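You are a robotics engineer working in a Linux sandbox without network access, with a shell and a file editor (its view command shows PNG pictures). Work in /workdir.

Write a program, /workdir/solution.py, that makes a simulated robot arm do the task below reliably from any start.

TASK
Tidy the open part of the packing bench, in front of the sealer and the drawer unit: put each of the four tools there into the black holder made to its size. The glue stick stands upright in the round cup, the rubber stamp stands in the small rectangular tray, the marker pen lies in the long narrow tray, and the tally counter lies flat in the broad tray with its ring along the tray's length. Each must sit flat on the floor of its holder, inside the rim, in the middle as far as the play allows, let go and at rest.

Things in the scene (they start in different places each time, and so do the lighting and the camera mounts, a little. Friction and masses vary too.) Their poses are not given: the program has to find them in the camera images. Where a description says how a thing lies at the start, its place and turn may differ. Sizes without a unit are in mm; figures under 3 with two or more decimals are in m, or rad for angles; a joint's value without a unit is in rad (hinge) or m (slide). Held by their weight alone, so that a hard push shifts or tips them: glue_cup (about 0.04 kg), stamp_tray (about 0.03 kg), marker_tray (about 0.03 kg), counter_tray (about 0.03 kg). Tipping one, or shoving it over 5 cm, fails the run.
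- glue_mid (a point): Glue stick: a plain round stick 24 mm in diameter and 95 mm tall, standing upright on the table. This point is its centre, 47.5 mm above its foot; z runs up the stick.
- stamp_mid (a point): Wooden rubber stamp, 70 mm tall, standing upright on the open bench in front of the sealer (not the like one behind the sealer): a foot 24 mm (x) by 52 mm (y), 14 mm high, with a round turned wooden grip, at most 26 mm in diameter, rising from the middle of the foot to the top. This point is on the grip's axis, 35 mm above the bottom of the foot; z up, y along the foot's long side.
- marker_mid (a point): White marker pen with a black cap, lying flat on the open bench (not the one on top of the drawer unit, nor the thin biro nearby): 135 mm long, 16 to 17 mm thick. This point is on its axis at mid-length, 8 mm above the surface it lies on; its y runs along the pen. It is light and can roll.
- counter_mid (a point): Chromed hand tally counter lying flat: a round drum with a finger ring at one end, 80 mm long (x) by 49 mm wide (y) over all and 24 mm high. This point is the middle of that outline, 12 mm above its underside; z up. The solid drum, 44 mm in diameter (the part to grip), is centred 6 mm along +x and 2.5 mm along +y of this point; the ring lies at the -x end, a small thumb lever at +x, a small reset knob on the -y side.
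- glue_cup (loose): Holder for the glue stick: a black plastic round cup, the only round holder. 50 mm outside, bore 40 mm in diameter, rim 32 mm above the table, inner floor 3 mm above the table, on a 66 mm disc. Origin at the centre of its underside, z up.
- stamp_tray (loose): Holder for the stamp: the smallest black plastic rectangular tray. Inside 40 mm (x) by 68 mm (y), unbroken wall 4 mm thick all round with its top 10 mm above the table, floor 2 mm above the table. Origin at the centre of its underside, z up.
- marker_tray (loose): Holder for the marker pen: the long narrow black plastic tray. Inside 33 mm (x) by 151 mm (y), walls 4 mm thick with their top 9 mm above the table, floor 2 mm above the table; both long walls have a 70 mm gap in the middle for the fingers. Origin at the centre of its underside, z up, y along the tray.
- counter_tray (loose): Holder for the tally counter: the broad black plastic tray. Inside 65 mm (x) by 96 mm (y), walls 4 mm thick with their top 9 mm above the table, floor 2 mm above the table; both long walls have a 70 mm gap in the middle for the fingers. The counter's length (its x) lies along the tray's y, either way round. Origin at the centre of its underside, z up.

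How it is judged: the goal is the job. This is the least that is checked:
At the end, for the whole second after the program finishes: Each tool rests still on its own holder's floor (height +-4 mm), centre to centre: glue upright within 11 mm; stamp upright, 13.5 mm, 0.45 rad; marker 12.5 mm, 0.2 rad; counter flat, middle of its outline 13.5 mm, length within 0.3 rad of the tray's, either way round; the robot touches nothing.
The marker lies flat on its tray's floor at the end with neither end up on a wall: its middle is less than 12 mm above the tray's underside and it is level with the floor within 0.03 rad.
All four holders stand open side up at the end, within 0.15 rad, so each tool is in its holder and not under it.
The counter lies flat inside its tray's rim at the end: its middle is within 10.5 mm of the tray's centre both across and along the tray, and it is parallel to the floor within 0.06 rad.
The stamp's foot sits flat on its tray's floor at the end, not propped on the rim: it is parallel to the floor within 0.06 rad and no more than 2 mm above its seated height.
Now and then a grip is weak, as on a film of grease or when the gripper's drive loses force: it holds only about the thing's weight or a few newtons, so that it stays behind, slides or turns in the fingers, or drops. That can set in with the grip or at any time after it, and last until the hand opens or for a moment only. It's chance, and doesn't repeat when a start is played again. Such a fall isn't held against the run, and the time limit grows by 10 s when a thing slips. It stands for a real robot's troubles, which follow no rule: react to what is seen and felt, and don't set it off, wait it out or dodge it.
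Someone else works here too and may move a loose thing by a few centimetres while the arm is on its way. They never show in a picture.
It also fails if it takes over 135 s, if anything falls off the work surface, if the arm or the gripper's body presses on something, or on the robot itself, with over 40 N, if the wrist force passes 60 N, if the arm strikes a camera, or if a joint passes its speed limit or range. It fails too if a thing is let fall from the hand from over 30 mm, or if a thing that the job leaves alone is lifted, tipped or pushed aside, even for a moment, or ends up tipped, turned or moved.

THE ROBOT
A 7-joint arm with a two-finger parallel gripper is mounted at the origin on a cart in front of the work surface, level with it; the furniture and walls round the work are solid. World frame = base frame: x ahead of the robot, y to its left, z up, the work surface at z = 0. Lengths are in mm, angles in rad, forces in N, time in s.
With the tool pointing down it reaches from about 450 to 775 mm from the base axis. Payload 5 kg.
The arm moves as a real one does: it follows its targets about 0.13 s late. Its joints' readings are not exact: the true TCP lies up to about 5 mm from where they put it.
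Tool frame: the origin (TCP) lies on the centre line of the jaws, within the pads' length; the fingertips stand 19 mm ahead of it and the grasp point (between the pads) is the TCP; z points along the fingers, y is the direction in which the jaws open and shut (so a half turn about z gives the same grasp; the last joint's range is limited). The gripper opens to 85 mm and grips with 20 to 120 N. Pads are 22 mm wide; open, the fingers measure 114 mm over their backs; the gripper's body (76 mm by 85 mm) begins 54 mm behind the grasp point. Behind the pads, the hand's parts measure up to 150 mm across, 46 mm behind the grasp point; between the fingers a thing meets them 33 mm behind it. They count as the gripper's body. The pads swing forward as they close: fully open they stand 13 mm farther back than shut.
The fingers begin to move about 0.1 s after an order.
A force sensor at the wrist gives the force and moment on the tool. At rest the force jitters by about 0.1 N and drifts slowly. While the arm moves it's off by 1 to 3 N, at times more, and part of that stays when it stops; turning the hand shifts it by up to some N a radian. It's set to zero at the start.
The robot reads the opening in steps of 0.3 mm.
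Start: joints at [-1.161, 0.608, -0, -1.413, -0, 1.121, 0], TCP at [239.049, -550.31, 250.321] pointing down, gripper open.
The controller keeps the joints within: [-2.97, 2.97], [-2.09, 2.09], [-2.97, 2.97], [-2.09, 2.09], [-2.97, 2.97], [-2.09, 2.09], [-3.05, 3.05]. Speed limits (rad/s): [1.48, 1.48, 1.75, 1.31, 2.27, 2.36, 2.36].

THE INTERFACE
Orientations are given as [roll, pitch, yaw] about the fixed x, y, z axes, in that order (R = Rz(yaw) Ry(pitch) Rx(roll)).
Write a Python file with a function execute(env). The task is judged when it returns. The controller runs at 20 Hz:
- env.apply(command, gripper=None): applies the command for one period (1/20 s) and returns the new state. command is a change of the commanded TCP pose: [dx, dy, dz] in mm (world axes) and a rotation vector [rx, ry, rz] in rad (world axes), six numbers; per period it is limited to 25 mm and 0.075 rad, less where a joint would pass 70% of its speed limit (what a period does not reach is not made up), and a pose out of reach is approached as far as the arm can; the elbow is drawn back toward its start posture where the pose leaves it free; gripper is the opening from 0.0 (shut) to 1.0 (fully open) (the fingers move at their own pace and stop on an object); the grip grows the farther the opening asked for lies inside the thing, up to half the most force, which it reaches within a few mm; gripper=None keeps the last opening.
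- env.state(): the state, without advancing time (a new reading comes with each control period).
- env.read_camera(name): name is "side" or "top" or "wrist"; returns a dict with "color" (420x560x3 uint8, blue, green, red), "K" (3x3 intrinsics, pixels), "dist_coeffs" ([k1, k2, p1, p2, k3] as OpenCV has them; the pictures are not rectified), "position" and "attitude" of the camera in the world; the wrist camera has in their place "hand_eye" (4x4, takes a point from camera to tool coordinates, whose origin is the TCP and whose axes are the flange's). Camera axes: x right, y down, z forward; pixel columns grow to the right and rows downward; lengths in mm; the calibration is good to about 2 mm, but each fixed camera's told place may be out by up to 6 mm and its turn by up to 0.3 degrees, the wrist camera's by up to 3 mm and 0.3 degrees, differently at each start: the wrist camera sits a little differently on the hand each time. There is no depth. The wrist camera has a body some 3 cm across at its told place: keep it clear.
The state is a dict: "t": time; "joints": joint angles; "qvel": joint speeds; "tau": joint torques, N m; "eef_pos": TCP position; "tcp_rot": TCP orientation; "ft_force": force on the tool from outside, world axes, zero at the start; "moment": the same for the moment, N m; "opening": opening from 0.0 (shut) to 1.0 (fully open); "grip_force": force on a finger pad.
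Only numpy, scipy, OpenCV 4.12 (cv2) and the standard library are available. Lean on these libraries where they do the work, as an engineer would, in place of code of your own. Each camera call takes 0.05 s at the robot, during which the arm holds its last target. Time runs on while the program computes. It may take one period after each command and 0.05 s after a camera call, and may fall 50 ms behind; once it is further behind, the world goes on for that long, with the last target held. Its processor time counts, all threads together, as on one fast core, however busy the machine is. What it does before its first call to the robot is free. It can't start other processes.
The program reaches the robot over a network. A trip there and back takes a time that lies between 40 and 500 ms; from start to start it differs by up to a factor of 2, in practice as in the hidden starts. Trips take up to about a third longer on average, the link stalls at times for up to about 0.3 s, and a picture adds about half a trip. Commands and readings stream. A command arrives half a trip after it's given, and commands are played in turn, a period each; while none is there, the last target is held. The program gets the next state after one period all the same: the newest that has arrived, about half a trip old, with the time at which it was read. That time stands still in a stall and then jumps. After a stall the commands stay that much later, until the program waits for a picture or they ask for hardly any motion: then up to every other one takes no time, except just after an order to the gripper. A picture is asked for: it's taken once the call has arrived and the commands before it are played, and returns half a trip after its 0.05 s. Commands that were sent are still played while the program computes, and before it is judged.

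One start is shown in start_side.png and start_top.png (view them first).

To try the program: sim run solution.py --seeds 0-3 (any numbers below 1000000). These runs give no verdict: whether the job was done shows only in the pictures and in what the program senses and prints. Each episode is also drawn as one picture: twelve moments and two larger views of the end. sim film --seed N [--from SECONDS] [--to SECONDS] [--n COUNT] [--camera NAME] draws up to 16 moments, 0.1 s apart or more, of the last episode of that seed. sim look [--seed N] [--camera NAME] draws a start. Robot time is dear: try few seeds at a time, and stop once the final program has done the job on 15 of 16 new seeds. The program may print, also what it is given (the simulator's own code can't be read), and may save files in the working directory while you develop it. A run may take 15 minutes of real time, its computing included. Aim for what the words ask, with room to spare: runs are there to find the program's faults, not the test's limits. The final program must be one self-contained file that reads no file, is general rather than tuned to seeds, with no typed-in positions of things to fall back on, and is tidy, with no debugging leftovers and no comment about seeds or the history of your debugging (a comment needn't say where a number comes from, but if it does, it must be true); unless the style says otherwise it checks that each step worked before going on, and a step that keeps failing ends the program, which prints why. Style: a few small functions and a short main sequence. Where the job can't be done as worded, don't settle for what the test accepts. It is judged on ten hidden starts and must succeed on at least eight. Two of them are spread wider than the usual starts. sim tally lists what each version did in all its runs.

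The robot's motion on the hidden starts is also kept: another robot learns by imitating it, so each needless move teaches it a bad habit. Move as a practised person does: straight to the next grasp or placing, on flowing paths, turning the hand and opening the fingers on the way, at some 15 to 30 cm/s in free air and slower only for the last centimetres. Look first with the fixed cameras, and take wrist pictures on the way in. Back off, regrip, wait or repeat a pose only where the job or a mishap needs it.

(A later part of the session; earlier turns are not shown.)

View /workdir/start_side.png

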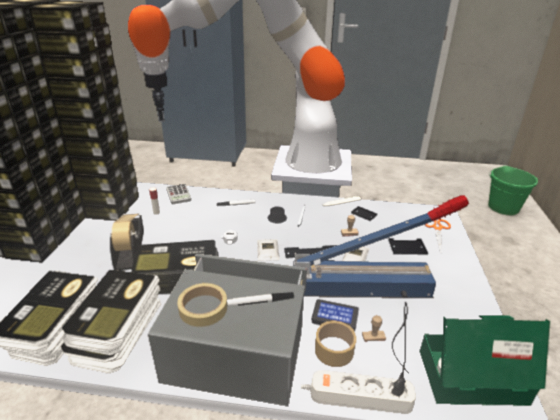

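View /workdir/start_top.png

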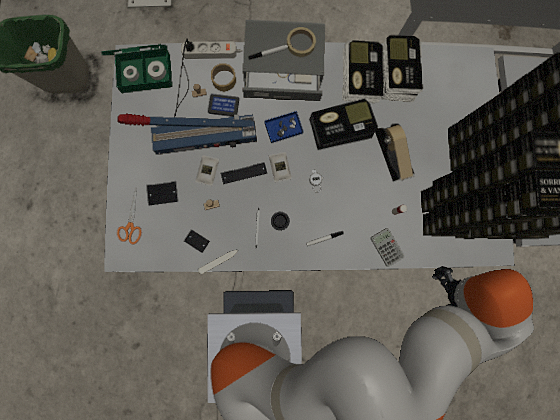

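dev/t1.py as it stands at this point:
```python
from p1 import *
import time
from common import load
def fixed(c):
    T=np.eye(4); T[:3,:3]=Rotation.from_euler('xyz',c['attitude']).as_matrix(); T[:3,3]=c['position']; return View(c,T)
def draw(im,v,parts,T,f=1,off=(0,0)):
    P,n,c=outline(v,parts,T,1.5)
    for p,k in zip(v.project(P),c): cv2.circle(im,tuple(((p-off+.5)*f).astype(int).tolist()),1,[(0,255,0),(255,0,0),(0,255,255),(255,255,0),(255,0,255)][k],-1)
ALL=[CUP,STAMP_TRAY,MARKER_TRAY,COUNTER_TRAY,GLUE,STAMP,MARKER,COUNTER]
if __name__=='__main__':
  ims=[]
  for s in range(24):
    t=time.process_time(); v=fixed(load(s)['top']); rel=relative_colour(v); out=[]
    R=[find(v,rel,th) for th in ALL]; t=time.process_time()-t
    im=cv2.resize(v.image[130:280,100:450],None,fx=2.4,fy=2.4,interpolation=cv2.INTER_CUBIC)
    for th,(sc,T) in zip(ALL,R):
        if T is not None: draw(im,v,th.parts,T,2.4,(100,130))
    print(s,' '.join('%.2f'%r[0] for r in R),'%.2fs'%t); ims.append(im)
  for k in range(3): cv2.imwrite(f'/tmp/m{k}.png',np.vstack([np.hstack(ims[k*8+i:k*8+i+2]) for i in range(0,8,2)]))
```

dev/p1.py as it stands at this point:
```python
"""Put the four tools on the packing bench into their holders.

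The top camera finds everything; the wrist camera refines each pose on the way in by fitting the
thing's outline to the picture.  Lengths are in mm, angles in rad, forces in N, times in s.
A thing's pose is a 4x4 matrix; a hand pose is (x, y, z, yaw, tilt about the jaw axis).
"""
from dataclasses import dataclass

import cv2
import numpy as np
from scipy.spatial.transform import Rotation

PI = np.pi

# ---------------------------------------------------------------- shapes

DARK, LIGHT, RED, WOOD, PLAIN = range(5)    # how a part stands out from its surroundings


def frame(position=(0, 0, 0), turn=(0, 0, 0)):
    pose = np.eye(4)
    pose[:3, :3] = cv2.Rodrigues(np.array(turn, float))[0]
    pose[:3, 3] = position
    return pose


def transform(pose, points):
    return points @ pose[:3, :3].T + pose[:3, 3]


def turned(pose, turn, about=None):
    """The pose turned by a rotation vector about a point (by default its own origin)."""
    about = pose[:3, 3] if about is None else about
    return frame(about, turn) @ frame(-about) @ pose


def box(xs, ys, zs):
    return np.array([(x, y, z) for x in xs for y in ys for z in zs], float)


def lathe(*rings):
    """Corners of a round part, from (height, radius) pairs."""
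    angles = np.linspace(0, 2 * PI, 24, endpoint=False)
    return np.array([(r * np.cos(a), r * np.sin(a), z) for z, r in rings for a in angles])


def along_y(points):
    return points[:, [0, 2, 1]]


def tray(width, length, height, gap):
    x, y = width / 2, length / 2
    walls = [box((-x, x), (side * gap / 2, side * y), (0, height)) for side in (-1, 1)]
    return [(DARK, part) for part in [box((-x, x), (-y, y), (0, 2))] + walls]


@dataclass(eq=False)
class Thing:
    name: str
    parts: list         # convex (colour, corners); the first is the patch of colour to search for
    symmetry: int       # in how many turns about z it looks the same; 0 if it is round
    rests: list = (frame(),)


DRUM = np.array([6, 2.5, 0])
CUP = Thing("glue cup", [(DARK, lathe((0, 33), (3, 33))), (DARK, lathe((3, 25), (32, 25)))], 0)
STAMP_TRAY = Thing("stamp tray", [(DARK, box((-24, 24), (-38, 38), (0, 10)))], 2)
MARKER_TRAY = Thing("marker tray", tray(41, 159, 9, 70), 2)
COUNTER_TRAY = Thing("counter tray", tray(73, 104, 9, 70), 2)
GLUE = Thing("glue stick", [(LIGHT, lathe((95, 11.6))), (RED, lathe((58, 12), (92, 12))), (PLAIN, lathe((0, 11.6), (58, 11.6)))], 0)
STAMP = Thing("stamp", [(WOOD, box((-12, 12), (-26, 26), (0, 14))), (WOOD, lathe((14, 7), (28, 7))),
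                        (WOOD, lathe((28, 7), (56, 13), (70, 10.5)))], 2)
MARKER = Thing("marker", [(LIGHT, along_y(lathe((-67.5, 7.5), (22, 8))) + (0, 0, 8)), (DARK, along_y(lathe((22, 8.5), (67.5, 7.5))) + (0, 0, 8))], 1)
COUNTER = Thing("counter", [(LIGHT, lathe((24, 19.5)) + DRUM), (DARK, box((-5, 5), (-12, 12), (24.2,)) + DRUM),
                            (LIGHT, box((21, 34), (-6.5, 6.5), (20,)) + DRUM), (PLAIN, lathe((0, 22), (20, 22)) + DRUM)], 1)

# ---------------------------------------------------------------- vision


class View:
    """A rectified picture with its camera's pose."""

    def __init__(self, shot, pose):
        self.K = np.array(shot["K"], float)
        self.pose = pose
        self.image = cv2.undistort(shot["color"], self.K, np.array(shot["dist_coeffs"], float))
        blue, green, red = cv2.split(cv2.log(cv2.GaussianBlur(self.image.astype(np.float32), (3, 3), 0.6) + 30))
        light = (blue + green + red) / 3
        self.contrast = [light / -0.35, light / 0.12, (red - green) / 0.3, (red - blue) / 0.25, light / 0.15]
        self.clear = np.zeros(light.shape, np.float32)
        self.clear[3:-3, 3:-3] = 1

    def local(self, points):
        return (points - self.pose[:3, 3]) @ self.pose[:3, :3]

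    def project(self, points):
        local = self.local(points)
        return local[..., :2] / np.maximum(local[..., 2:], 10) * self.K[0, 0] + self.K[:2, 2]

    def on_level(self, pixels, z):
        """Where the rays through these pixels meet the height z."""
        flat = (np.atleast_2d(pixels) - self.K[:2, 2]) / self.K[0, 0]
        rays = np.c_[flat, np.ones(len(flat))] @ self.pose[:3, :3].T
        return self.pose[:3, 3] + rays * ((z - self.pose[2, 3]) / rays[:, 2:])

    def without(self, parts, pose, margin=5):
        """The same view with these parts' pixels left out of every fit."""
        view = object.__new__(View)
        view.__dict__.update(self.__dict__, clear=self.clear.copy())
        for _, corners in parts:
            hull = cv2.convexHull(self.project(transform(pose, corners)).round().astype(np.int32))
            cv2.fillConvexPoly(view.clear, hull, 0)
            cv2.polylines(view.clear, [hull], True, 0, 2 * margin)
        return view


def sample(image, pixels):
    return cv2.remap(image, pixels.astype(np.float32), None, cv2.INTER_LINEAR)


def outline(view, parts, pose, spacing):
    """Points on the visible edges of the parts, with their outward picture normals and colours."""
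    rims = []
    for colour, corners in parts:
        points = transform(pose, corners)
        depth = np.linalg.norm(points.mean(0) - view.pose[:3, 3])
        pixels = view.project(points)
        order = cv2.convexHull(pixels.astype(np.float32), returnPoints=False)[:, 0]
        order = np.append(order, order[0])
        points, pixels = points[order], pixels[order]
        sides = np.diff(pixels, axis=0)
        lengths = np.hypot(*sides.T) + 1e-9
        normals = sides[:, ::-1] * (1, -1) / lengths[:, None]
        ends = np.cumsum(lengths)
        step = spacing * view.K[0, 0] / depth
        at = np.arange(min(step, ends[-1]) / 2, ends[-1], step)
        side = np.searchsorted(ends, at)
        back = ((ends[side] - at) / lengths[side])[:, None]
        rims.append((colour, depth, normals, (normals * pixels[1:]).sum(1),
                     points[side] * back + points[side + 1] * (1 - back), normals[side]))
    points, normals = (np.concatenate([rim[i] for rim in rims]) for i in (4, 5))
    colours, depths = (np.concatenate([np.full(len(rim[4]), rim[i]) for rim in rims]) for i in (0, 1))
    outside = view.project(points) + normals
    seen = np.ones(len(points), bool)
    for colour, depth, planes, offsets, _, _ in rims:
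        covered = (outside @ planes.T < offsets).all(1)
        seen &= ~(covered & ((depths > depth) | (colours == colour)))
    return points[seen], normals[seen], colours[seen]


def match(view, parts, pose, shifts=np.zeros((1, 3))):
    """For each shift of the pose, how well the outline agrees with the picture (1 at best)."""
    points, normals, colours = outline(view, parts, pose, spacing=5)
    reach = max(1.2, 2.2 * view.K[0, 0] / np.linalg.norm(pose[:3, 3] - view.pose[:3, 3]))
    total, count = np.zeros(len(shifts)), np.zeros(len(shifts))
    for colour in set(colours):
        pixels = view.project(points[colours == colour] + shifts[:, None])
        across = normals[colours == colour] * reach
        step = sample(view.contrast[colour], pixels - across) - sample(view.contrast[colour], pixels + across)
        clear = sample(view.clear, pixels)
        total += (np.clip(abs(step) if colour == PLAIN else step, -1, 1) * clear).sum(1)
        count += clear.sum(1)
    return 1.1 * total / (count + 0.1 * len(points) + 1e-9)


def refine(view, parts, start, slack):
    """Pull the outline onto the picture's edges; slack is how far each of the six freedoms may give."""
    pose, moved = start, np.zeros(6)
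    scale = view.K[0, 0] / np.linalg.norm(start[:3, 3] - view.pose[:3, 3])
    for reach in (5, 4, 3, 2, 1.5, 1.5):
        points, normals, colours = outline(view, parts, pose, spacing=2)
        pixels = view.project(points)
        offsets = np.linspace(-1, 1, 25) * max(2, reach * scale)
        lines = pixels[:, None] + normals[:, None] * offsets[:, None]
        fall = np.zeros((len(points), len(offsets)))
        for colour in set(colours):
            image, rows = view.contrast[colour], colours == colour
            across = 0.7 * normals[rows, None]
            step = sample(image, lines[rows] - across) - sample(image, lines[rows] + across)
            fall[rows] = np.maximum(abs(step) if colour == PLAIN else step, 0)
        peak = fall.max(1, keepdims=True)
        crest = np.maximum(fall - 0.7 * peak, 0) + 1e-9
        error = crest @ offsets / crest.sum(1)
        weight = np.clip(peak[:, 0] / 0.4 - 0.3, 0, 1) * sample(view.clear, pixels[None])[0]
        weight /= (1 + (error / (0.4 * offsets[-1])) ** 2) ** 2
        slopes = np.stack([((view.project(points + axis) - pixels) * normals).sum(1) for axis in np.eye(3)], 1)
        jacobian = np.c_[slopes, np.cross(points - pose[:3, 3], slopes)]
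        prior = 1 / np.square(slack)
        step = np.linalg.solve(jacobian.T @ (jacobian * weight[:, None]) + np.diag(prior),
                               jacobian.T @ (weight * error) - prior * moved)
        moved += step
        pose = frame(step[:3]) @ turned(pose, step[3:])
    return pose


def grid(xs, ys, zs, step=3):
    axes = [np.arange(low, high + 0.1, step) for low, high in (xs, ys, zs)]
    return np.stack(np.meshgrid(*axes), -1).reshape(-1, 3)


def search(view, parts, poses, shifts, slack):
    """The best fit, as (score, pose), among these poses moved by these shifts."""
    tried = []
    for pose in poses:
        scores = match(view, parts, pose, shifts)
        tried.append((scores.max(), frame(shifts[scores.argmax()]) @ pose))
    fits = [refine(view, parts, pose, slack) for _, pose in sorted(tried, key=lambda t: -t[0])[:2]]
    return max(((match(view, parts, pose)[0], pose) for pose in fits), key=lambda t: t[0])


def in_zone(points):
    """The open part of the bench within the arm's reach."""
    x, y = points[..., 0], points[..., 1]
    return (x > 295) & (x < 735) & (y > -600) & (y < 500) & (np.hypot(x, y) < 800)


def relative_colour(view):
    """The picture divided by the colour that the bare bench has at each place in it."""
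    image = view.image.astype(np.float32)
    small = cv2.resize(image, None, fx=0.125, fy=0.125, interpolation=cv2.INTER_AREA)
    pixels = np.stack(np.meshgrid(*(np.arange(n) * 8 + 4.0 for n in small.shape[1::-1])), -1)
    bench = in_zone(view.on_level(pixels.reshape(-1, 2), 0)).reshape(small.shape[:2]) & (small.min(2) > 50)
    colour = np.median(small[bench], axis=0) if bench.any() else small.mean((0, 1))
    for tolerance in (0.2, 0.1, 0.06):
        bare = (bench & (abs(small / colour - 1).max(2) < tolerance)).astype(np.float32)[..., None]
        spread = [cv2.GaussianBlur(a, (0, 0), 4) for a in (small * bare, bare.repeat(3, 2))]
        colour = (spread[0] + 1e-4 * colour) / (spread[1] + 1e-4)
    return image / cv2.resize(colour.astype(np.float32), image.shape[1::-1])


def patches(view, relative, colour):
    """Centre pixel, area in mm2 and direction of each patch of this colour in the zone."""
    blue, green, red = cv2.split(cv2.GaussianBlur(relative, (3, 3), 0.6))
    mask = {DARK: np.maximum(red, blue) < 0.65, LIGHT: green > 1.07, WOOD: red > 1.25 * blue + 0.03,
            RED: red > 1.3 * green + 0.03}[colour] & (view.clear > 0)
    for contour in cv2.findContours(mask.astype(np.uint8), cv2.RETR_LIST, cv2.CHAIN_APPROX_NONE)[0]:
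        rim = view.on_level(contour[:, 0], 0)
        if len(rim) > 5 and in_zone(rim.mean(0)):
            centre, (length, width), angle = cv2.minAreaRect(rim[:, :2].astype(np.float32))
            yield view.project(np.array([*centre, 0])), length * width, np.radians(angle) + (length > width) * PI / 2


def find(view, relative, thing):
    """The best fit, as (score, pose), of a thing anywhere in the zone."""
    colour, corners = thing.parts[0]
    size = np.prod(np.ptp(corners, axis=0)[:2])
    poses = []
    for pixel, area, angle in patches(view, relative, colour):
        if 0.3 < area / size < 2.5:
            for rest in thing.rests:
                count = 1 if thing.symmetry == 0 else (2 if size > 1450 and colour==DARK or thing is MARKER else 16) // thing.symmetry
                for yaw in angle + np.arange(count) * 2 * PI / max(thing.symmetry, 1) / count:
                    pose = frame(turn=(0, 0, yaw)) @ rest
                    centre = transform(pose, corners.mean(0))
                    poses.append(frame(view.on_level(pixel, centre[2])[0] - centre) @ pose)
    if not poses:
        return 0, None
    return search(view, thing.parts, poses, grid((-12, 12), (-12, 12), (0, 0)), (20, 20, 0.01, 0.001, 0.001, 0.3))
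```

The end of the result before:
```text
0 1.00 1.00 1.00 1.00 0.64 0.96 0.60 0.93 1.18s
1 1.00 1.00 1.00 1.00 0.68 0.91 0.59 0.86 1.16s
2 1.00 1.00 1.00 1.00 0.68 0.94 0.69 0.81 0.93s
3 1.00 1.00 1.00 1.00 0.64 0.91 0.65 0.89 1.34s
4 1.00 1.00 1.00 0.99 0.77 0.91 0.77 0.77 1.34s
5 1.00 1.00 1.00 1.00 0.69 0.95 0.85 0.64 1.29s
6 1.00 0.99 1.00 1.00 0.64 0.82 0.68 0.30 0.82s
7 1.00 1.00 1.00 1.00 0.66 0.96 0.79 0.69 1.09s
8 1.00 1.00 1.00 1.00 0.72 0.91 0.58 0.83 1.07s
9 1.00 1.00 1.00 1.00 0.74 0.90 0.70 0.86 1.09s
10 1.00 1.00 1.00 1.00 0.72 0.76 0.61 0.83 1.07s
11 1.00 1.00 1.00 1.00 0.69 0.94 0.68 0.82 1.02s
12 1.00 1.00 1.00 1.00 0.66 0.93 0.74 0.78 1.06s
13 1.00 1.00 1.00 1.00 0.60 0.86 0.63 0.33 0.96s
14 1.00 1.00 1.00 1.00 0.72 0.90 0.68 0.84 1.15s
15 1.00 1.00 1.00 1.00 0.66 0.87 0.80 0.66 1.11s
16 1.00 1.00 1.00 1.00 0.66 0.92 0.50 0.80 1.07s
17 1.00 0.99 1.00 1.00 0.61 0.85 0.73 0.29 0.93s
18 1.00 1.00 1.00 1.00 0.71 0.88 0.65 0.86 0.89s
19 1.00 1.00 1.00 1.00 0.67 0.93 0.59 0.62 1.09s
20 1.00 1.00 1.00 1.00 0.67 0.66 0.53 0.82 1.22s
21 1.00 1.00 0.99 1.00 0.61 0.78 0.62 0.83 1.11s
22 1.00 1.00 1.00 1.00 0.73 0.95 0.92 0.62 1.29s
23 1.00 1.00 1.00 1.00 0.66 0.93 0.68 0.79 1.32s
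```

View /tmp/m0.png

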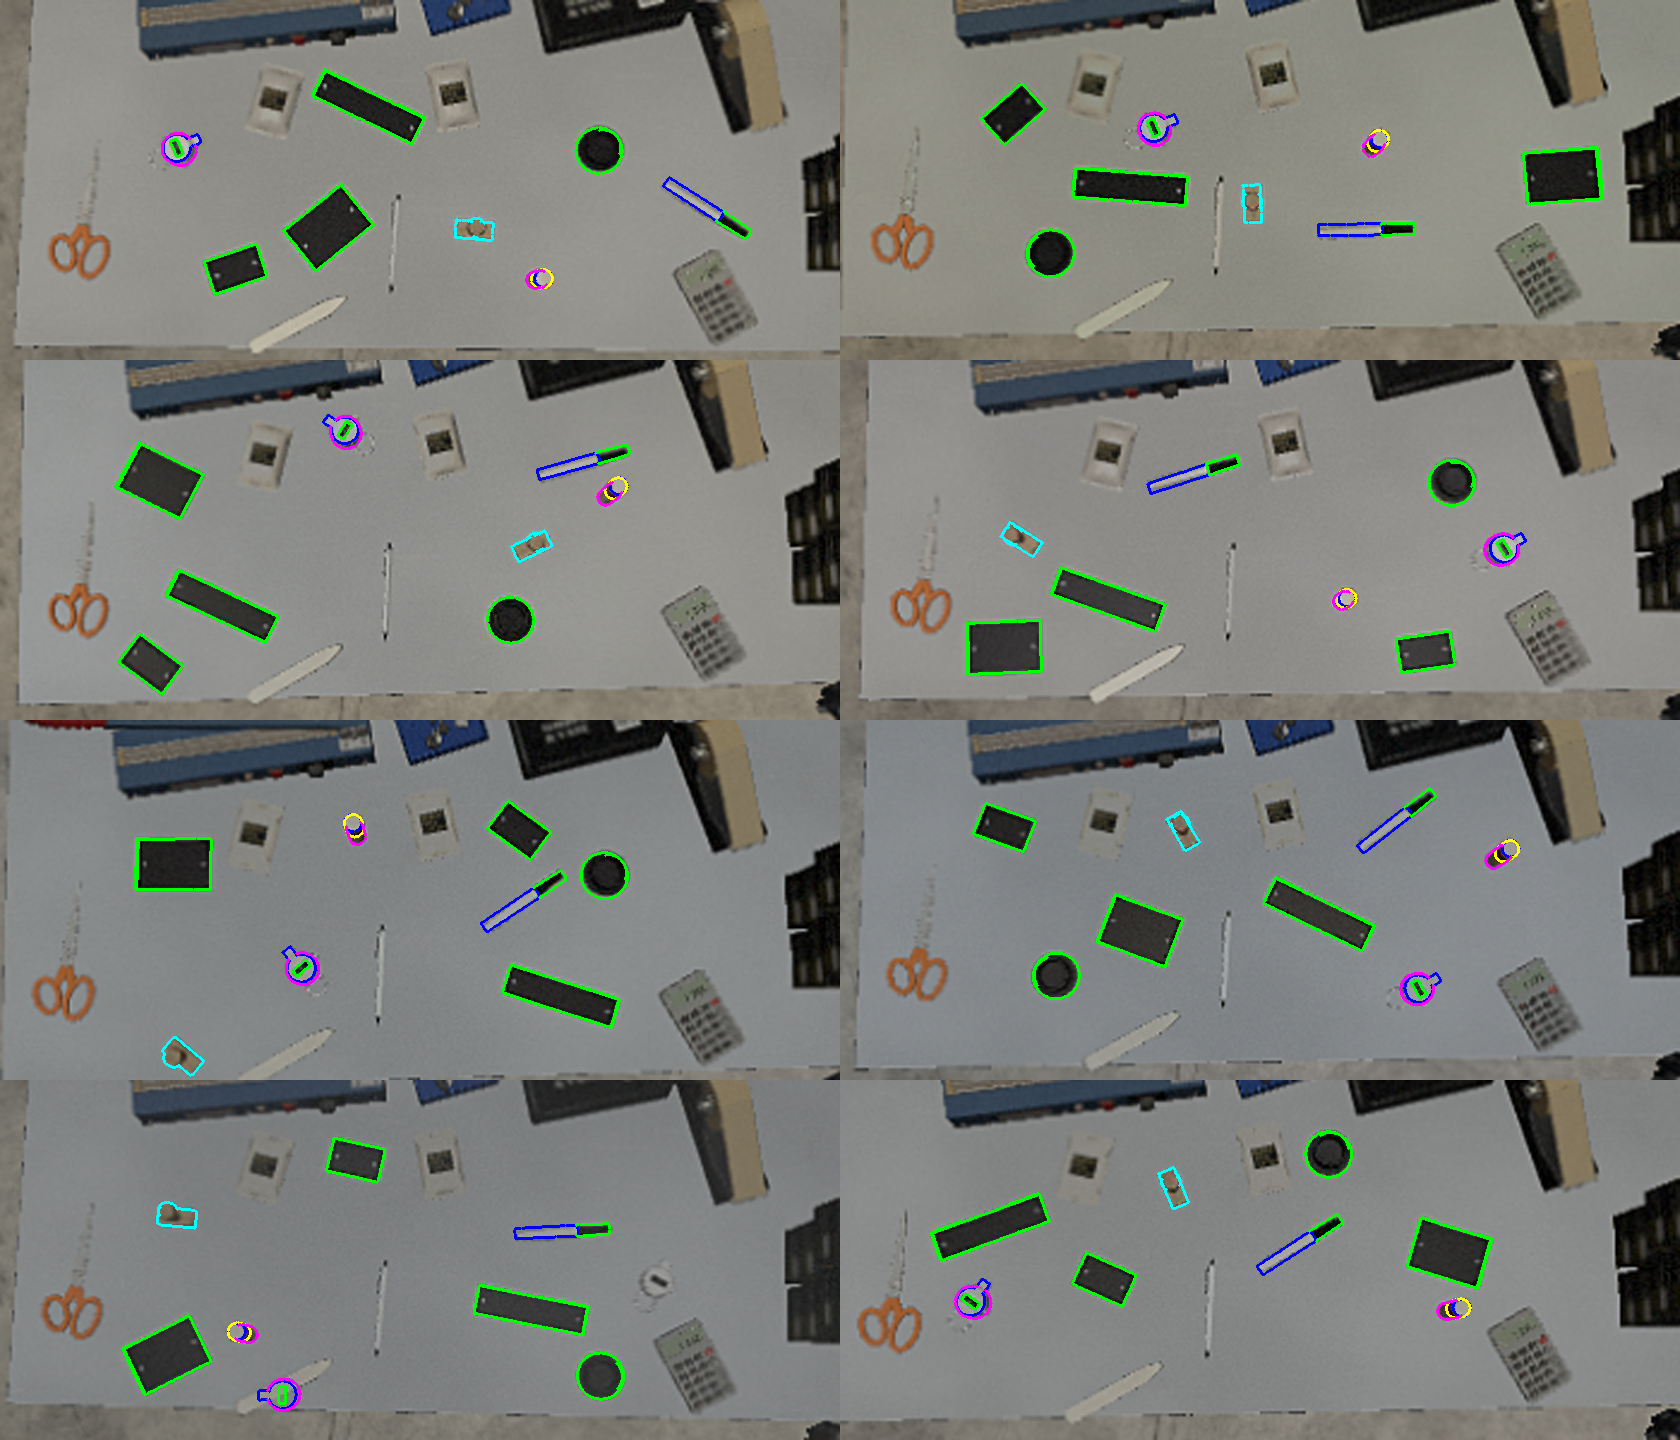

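```bash
cd /workdir/dev; cat > t2.py <<'E'
from t1 import *
import pickle
log,pics=pickle.load(open('explore.pkl','rb'))
P={t:(c,b) for t,c,a,b in pics}
def wrist(c,s):
    T=np.eye(4); T[:3,:3]=Rotation.from_euler('xyz',s['tcp_rot']).as_matrix(); T[:3,3]=s['eef_pos']; return View(c,T@np.array(c['hand_eye']))
v=fixed(load(0)['top']); rel=relative_colour(v); R={th:find(v,rel,th)[1] for th in ALL}
ims=[]
for t,th in [('cup',GLUE),('cup',STAMP),('stamp',STAMP),('glue',MARKER),('mid',MARKER),('ctray',COUNTER),('mtray',COUNTER),('marker',CUP),('stamp',CUP),('mtray',STAMP_TRAY),('counter',MARKER_TRAY),('glue',CUP)]:
    w=wrist(*P[t]); t0=time.time()
    sc,T=search(w,th.parts,[turned(R[th],(0,0,a)) for a in np.arange(-.4,.41,.1)],grid((-45,45),(-45,45),(0,0)),(20,20,4,.001,.001,.3))
    print(t,th.name,round(sc,2),T[:3,3].round(1),round(np.arctan2(T[1,0],T[0,0]),3),R[th][:2,3].round(1),round(np.arctan2(R[th][1,0],R[th][0,0]),3),round(time.time()-t0,3))
    r=100 if th in(MARKER,MARKER_TRAY) else 70; f=420/2/r
    c=w.project(T[:3,3]+(0,0,40 if th in(GLUE,STAMP) else 0)); off=np.clip(c-r,0,(560-2*r,420-2*r)).astype(int)
    im=cv2.resize(w.image[off[1]:off[1]+2*r,off[0]:off[0]+2*r],(420,420),interpolation=cv2.INTER_CUBIC); im=cv2.convertScaleAbs(im,alpha=1.4); draw(im,w,th.parts,T,f,off); ims.append(im)
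cv2.imwrite('/tmp/m0.png',np.vstack([np.hstack(ims[i:i+4]) for i in range(0,12,4)]))
ims=[]
for t in ['stamp','g0.75','g0.55','g0.30','g0.00']:
    c,s=P[t]; w=View(c,np.array(c['hand_eye'])); h=s['opening']*42.5
    im=cv2.resize(w.image[240:420,60:460],None,fx=2,fy=2,interpolation=cv2.INTER_CUBIC); im=(255*(im/255.)**.5).astype(np.uint8)
    tip=19-13*s['opening']**2
    for sg in(-1,1):
        for p in w.project(box((-11,11),(sg*h,sg*(h+7)),(tip,tip-37.5))): cv2.circle(im,tuple(((p-(60,240)+.5)*2).astype(int).tolist()),2,(0,0,255),-1)
    ims.append(im)
ims.append(ims[0]*0)
cv2.imwrite('/tmp/m1.png',np.vstack([np.hstack(ims[i:i+2]) for i in range(0,6,2)]))
E
python3 t2.py
```

View /tmp/m0.png

View /tmp/m1.png

```text
cup glue stick 0.91 [ 393.1 -213.1   -1.2] 0.407 [ 395.7 -211.9] -0.027 0.193
cup stamp 1.0 [ 463.2 -120.9   -8.4] 3.058 [ 465.7 -125.5] 3.061 0.138
stamp stamp 1.0 [ 456.7 -119.8  -10.6] 3.097 [ 465.7 -125.5] 3.061 0.17
glue marker 0.59 [ 487.8 -455.1   -6.6] 2.607 [ 497.9 -456.8] 2.561 0.222
mid marker 0.46 [ 500.6 -450.3   -2.3] 2.589 [ 497.9 -456.8] 2.561 0.197
ctray counter 0.9 [568.7 298.4  -3.7] -0.988 [574.9 299.6] -1.134 0.278
mtray counter 0.74 [574.2 302.7  -4.2] -1.215 [574.9 299.6] -1.134 0.342
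marker glue cup 1.0 [ 579.4 -306.8   -4.3] -0.004 [ 581.2 -306. ] -0.002 0.201
stamp glue cup 1.0 [ 583.3 -308.7   -3.8] -0.211 [ 581.2 -306. ] -0.002 0.164
mtray stamp tray 1.0 [403.3 210.9  -3.7] 0.344 [409.8 211.3] 0.329 0.142
counter marker tray 0.89 [6.416e+02 2.770e+01 5.000e-01] 2.697 [643.7  26. ] 2.691 0.271
glue glue cup 1.0 [ 581.4 -303.2   -4.2] -0.419 [ 581.2 -306. ] -0.002 0.128
```

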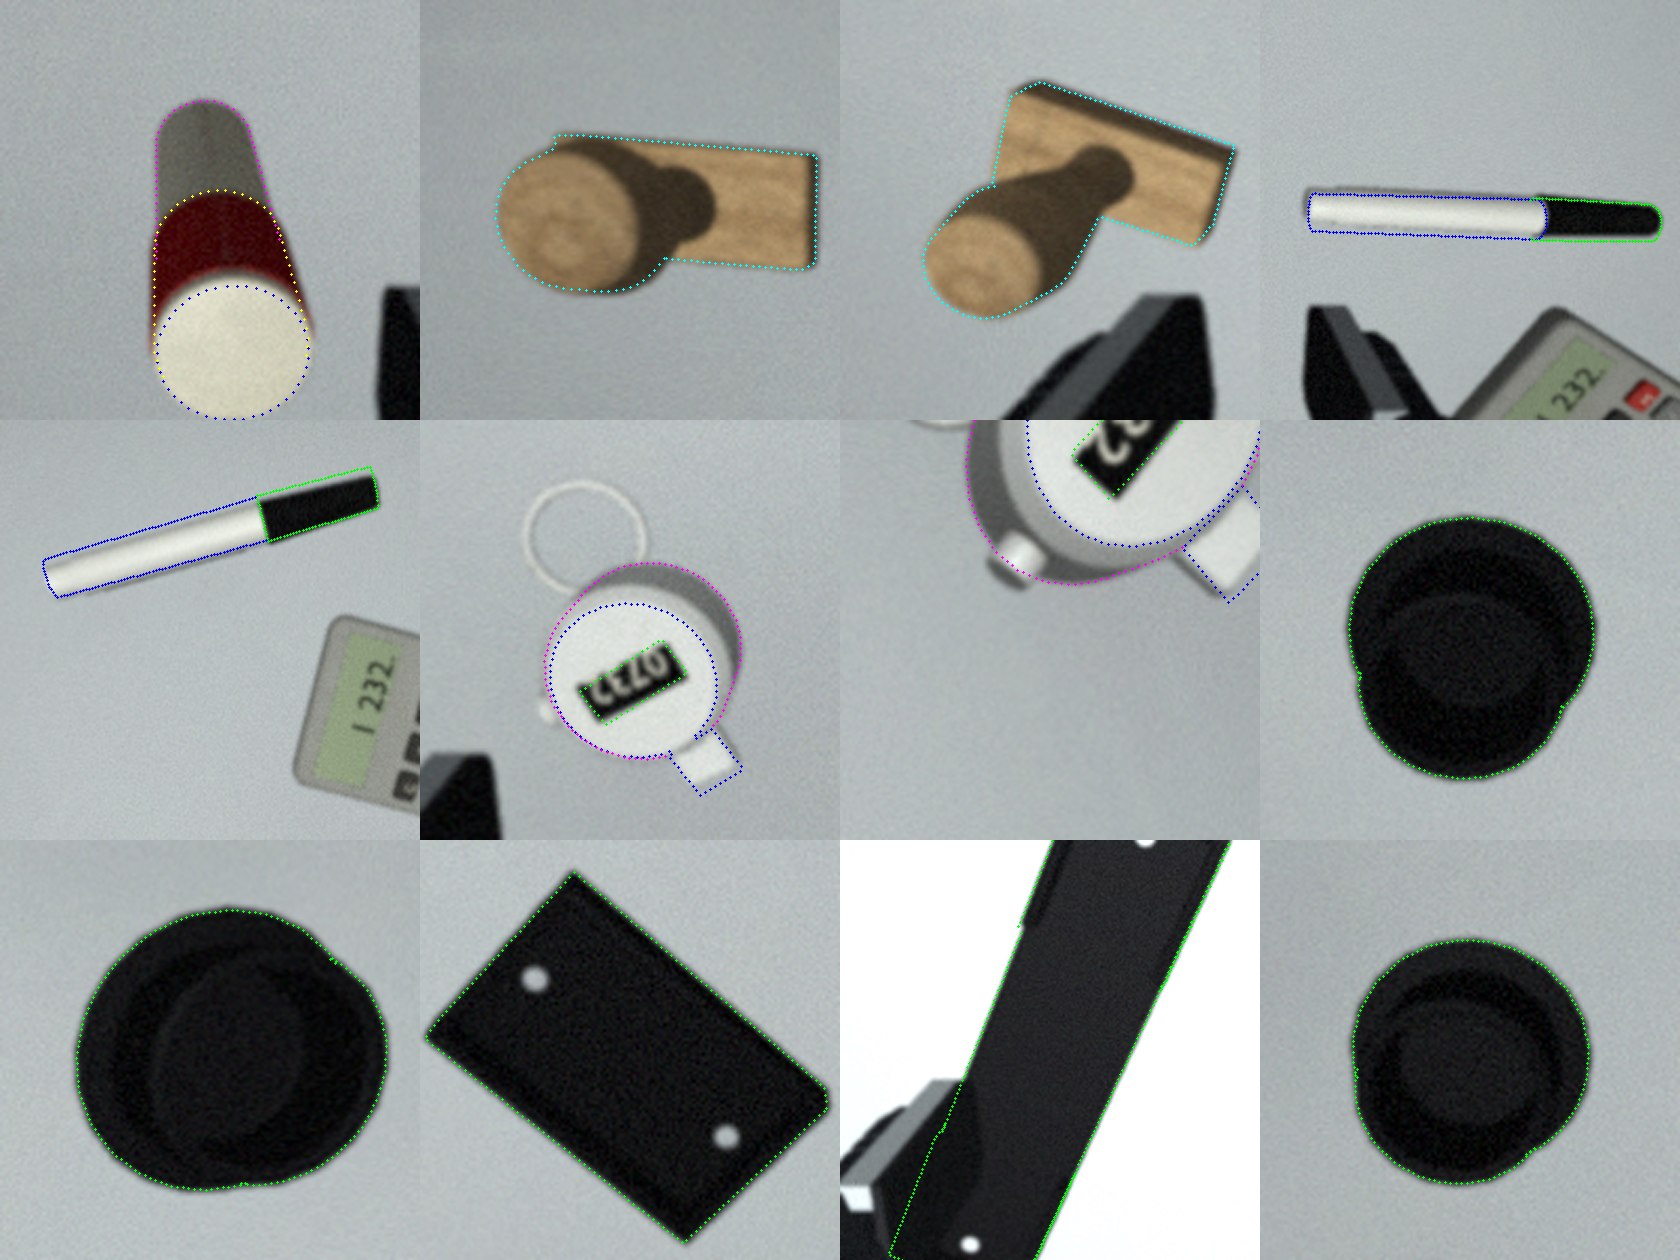

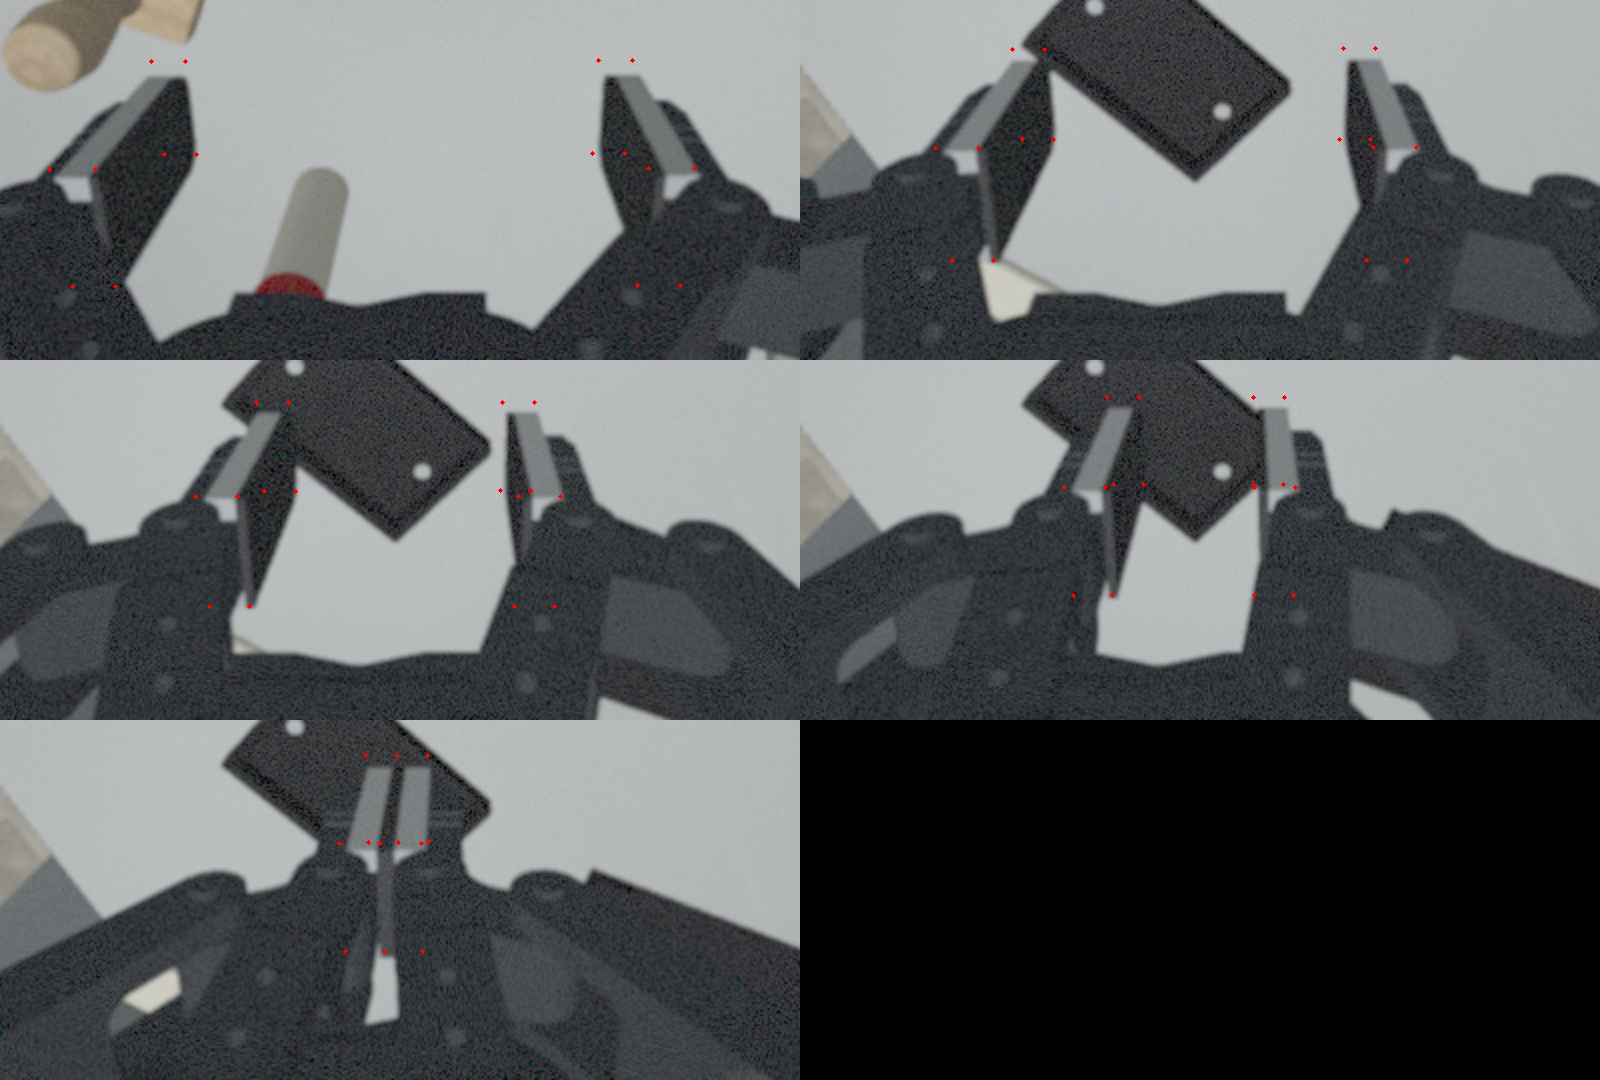

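```bash
cd /workdir/dev; python3 - <<'E'
s=open('p1.py').read()
s=s.replace('''        blue, green, red = cv2.split(cv2.log(cv2.GaussianBlur(self.image.astype(np.float32), (3, 3), 0.6) + 30))
        light = (blue + green + red) / 3
        self.contrast = [light / -0.35, light / 0.12, (red - green) / 0.3, (red - blue) / 0.25, light / 0.15]
''','''        self.relative = cv2.GaussianBlur(relative_colour(self), (3, 3), 0.6)
        blue, green, red = cv2.split(self.relative)
        light = (blue + green + red) / 3
        self.contrast = [light / -0.35, light / 0.1, (red - green) / 0.15, (red - blue) / (light + 0.4) / 0.12, light / 0.12]
''')
s=s.replace("along_y(lathe((-67.5, 7.5), (22, 8)))","along_y(lathe((-67.5, 6.5), (23, 6.5)))").replace("lathe((22, 8.5), (67.5, 7.5))","lathe((23, 8.5), (67.5, 7))")
s=s.replace("box((21, 34), (-6.5, 6.5), (20,))","box((21, 33), (-6, 6), (20,))")
open('p1.py','w').write(s)
E
python3 t2.py; cat > t3.py <<'E'
from t1 import *
ims=[];E=[]
h=42.5
pads=[(DARK,box((-11,11),(sg*h,sg*(h+7)),(5,-31))) for sg in(-1,1)]
for s in range(24):
    d=load(s); c=d['wrist']; st=d['state']
    T=np.eye(4); T[:3,:3]=Rotation.from_euler('xyz',st['tcp_rot']).as_matrix(); T[:3,3]=st['eef_pos']
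    w=View(c,T@np.array(c['hand_eye'])); w.pose=np.array(c['hand_eye'])
    w=w.without([(0,box((-30,20),(sg*50,sg*80),(0,-40))) for sg in (-1,1)]+[(0,box((-30,20),(-80,80),(-30,-40)))][:0],frame(),1)
    w.clear[330:]=0
    sc,T=search(w,pads,[frame()],grid((-6,6),(-6,6),(0,0),1.5),(3,3,3,1e-4,1e-4,1e-4)); print(s,round(sc,2),T[:3,3].round(2)); E.append(T[:3,3])
    im=cv2.resize(w.image[260:345,110:410],None,fx=2.8,fy=2.8,interpolation=cv2.INTER_CUBIC); im=(255*(im/255.)**.6).astype(np.uint8); draw(im,w,pads,T,2.8,(110,260)); ims.append(im)
print(np.mean(E,0),np.std(E,0))
cv2.imwrite('/tmp/m1.png',np.vstack([np.hstack(ims[i:i+2]) for i in range(0,12,2)]))
E
python3 t3.py
```

View /tmp/m1.png

```text
cup glue stick 0.93 [ 393.6 -213.1   -0.6] -0.513 [ 395.7 -212.3] -0.022 0.147
cup stamp 1.0 [ 463.2 -121.1   -8.1] -0.083 [ 465.7 -125.5] -0.092 0.175
stamp stamp 1.0 [ 456.6 -119.7  -10.7] -0.048 [ 465.7 -125.5] -0.092 0.146
glue marker 0.93 [ 488.7 -455.8   -7.5] 2.612 [ 497.1 -454.2] 2.55 0.195
mid marker 0.85 [ 499.9 -448.8   -3.5] 2.576 [ 497.1 -454.2] 2.55 0.232
ctray counter 0.92 [568.9 299.1  -2.7] -1.007 [575.1 299.6] -1.145 0.224
mtray counter 0.8 [574.2 302.7  -4.4] -1.202 [575.1 299.6] -1.145 0.277
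marker glue cup 1.0 [ 580.9 -306.7   -1.1] 0.083 [ 583.3 -307.1] 0.017 0.107
stamp glue cup 1.0 [ 583.3 -307.6   -1. ] -0.193 [ 583.3 -307.1] 0.017 0.136
mtray stamp tray 1.0 [404.3 211.8  -1.2] 0.345 [409.8 211.5] 0.332 0.12
counter marker tray 0.87 [642.   28.    1.9] 2.698 [643.7  26. ] 2.692 0.145
glue glue cup 1.0 [ 582.1 -304.2   -1. ] 0.09 [ 583.3 -307.1] 0.017 0.066
0 0.82 [-2.22  0.94 -1.46]
1 0.79 [-1.59 -1.94 -0.99]
2 0.82 [-2.67  0.46 -0.01]
3 0.81 [-0.24  0.1  -1.76]
4 0.85 [0.29 0.03 1.75]
5 0.85 [2.14 0.76 0.46]
6 0.81 [-0.69  0.89 -2.57]
7 0.82 [-0.57 -0.71 -1.28]
8 0.82 [-1.06 -0.95 -1.14]
9 0.81 [-0.35  1.16 -1.16]
10 0.82 [-2.32 -1.83  0.82]
11 0.82 [-2.89  0.83  0.57]
12 0.81 [ 0.57 -0.18 -2.37]
13 0.82 [-0.38  1.5  -1.7 ]
14 0.82 [-1.96  0.67 -0.86]
15 0.81 [ 0.1  -2.62 -2.3 ]
16 0.82 [-2.22 -0.46 -1.8 ]
17 0.81 [ 1.27 -0.41 -2.28]
18 0.77 [-2.38  0.46 -2.39]
19 0.82 [-1.13 -1.45 -0.43]
20 0.76 [-0.43  0.11 -1.45]
21 0.81 [ 0.55  0.2  -1.25]
22 0.81 [-1.56  0.39  0.33]
23 0.81 [-1.23  0.31 -2.77]
[-0.8738182  -0.07256909 -1.08415948] [1.27442831 1.03141195 1.18163523]
```

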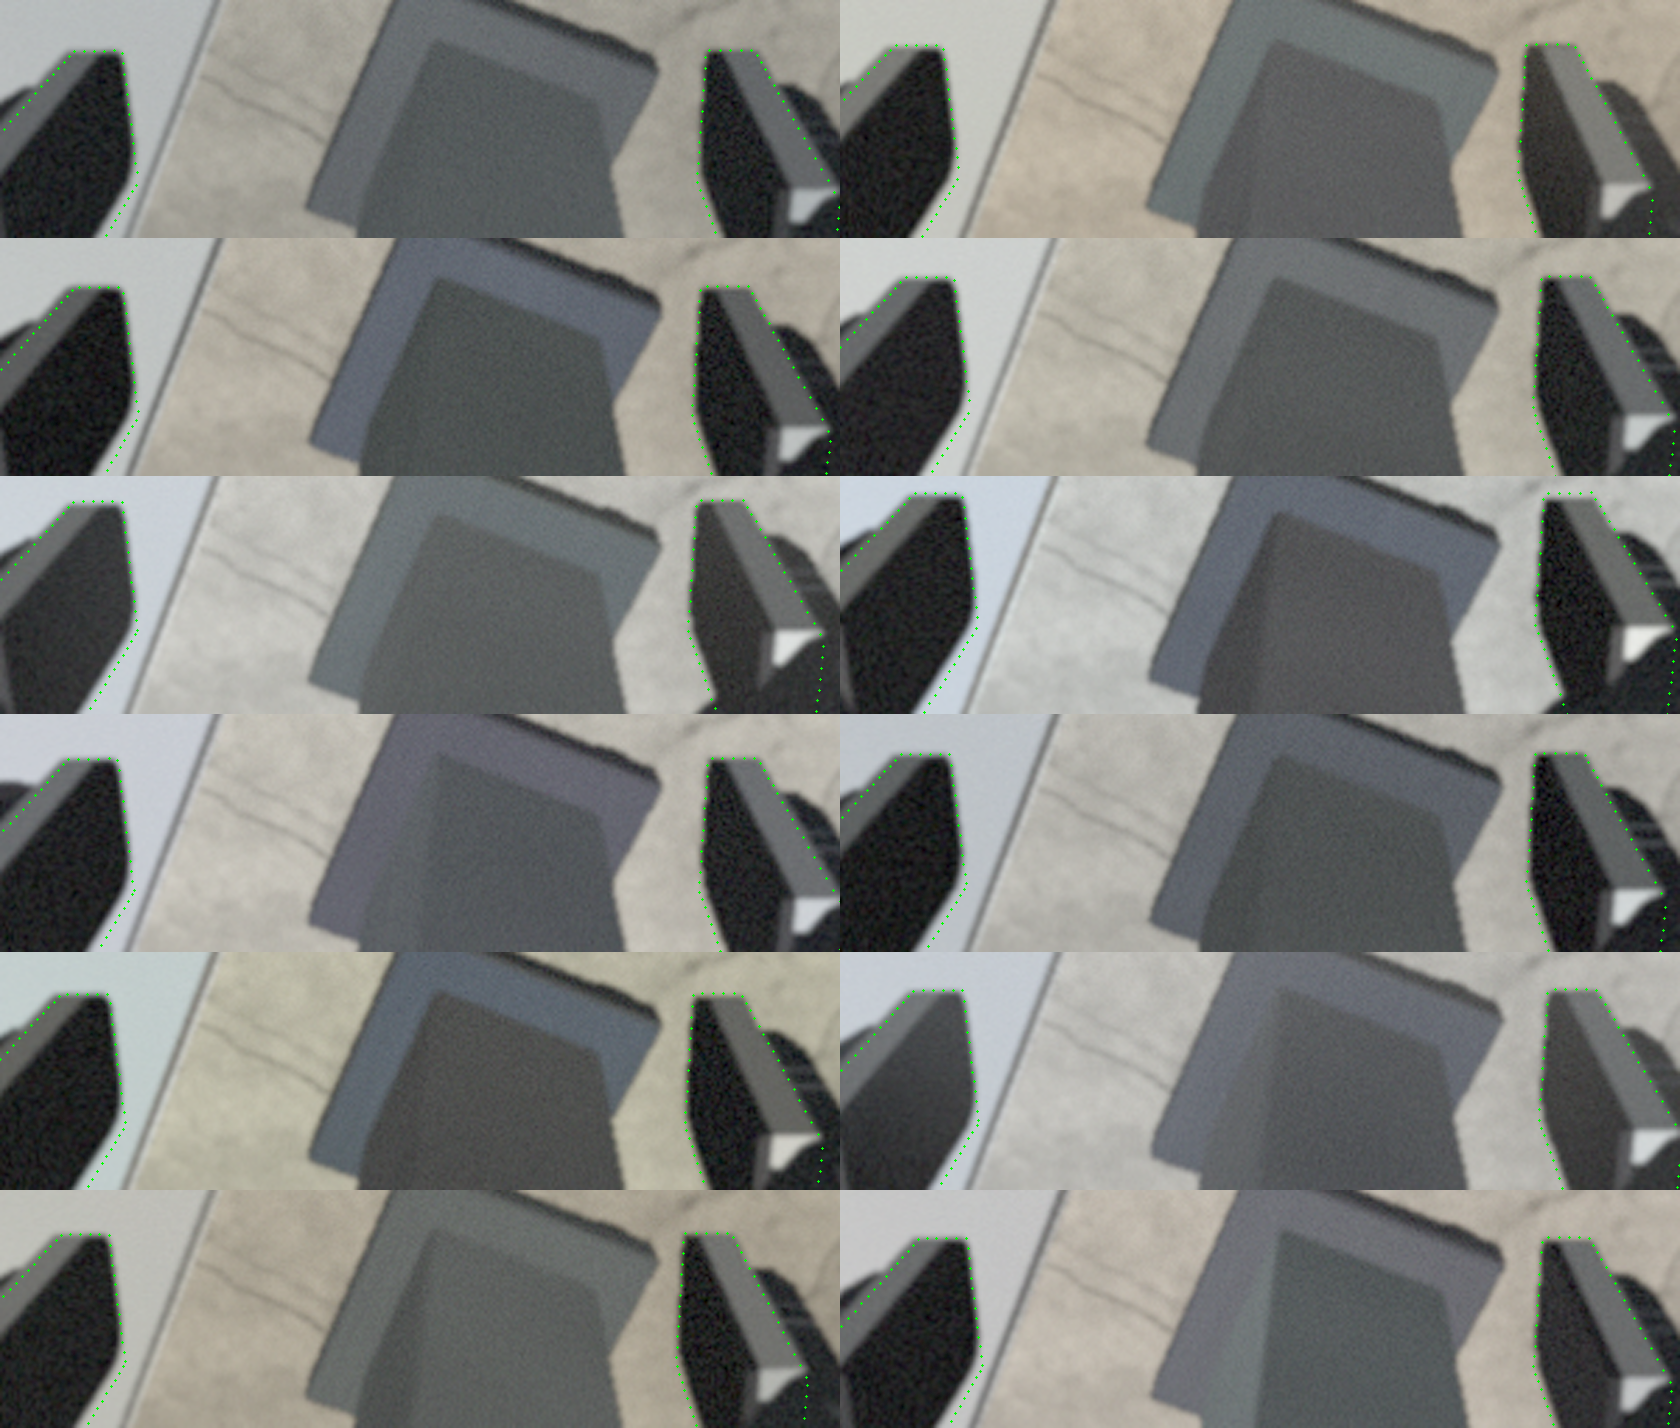

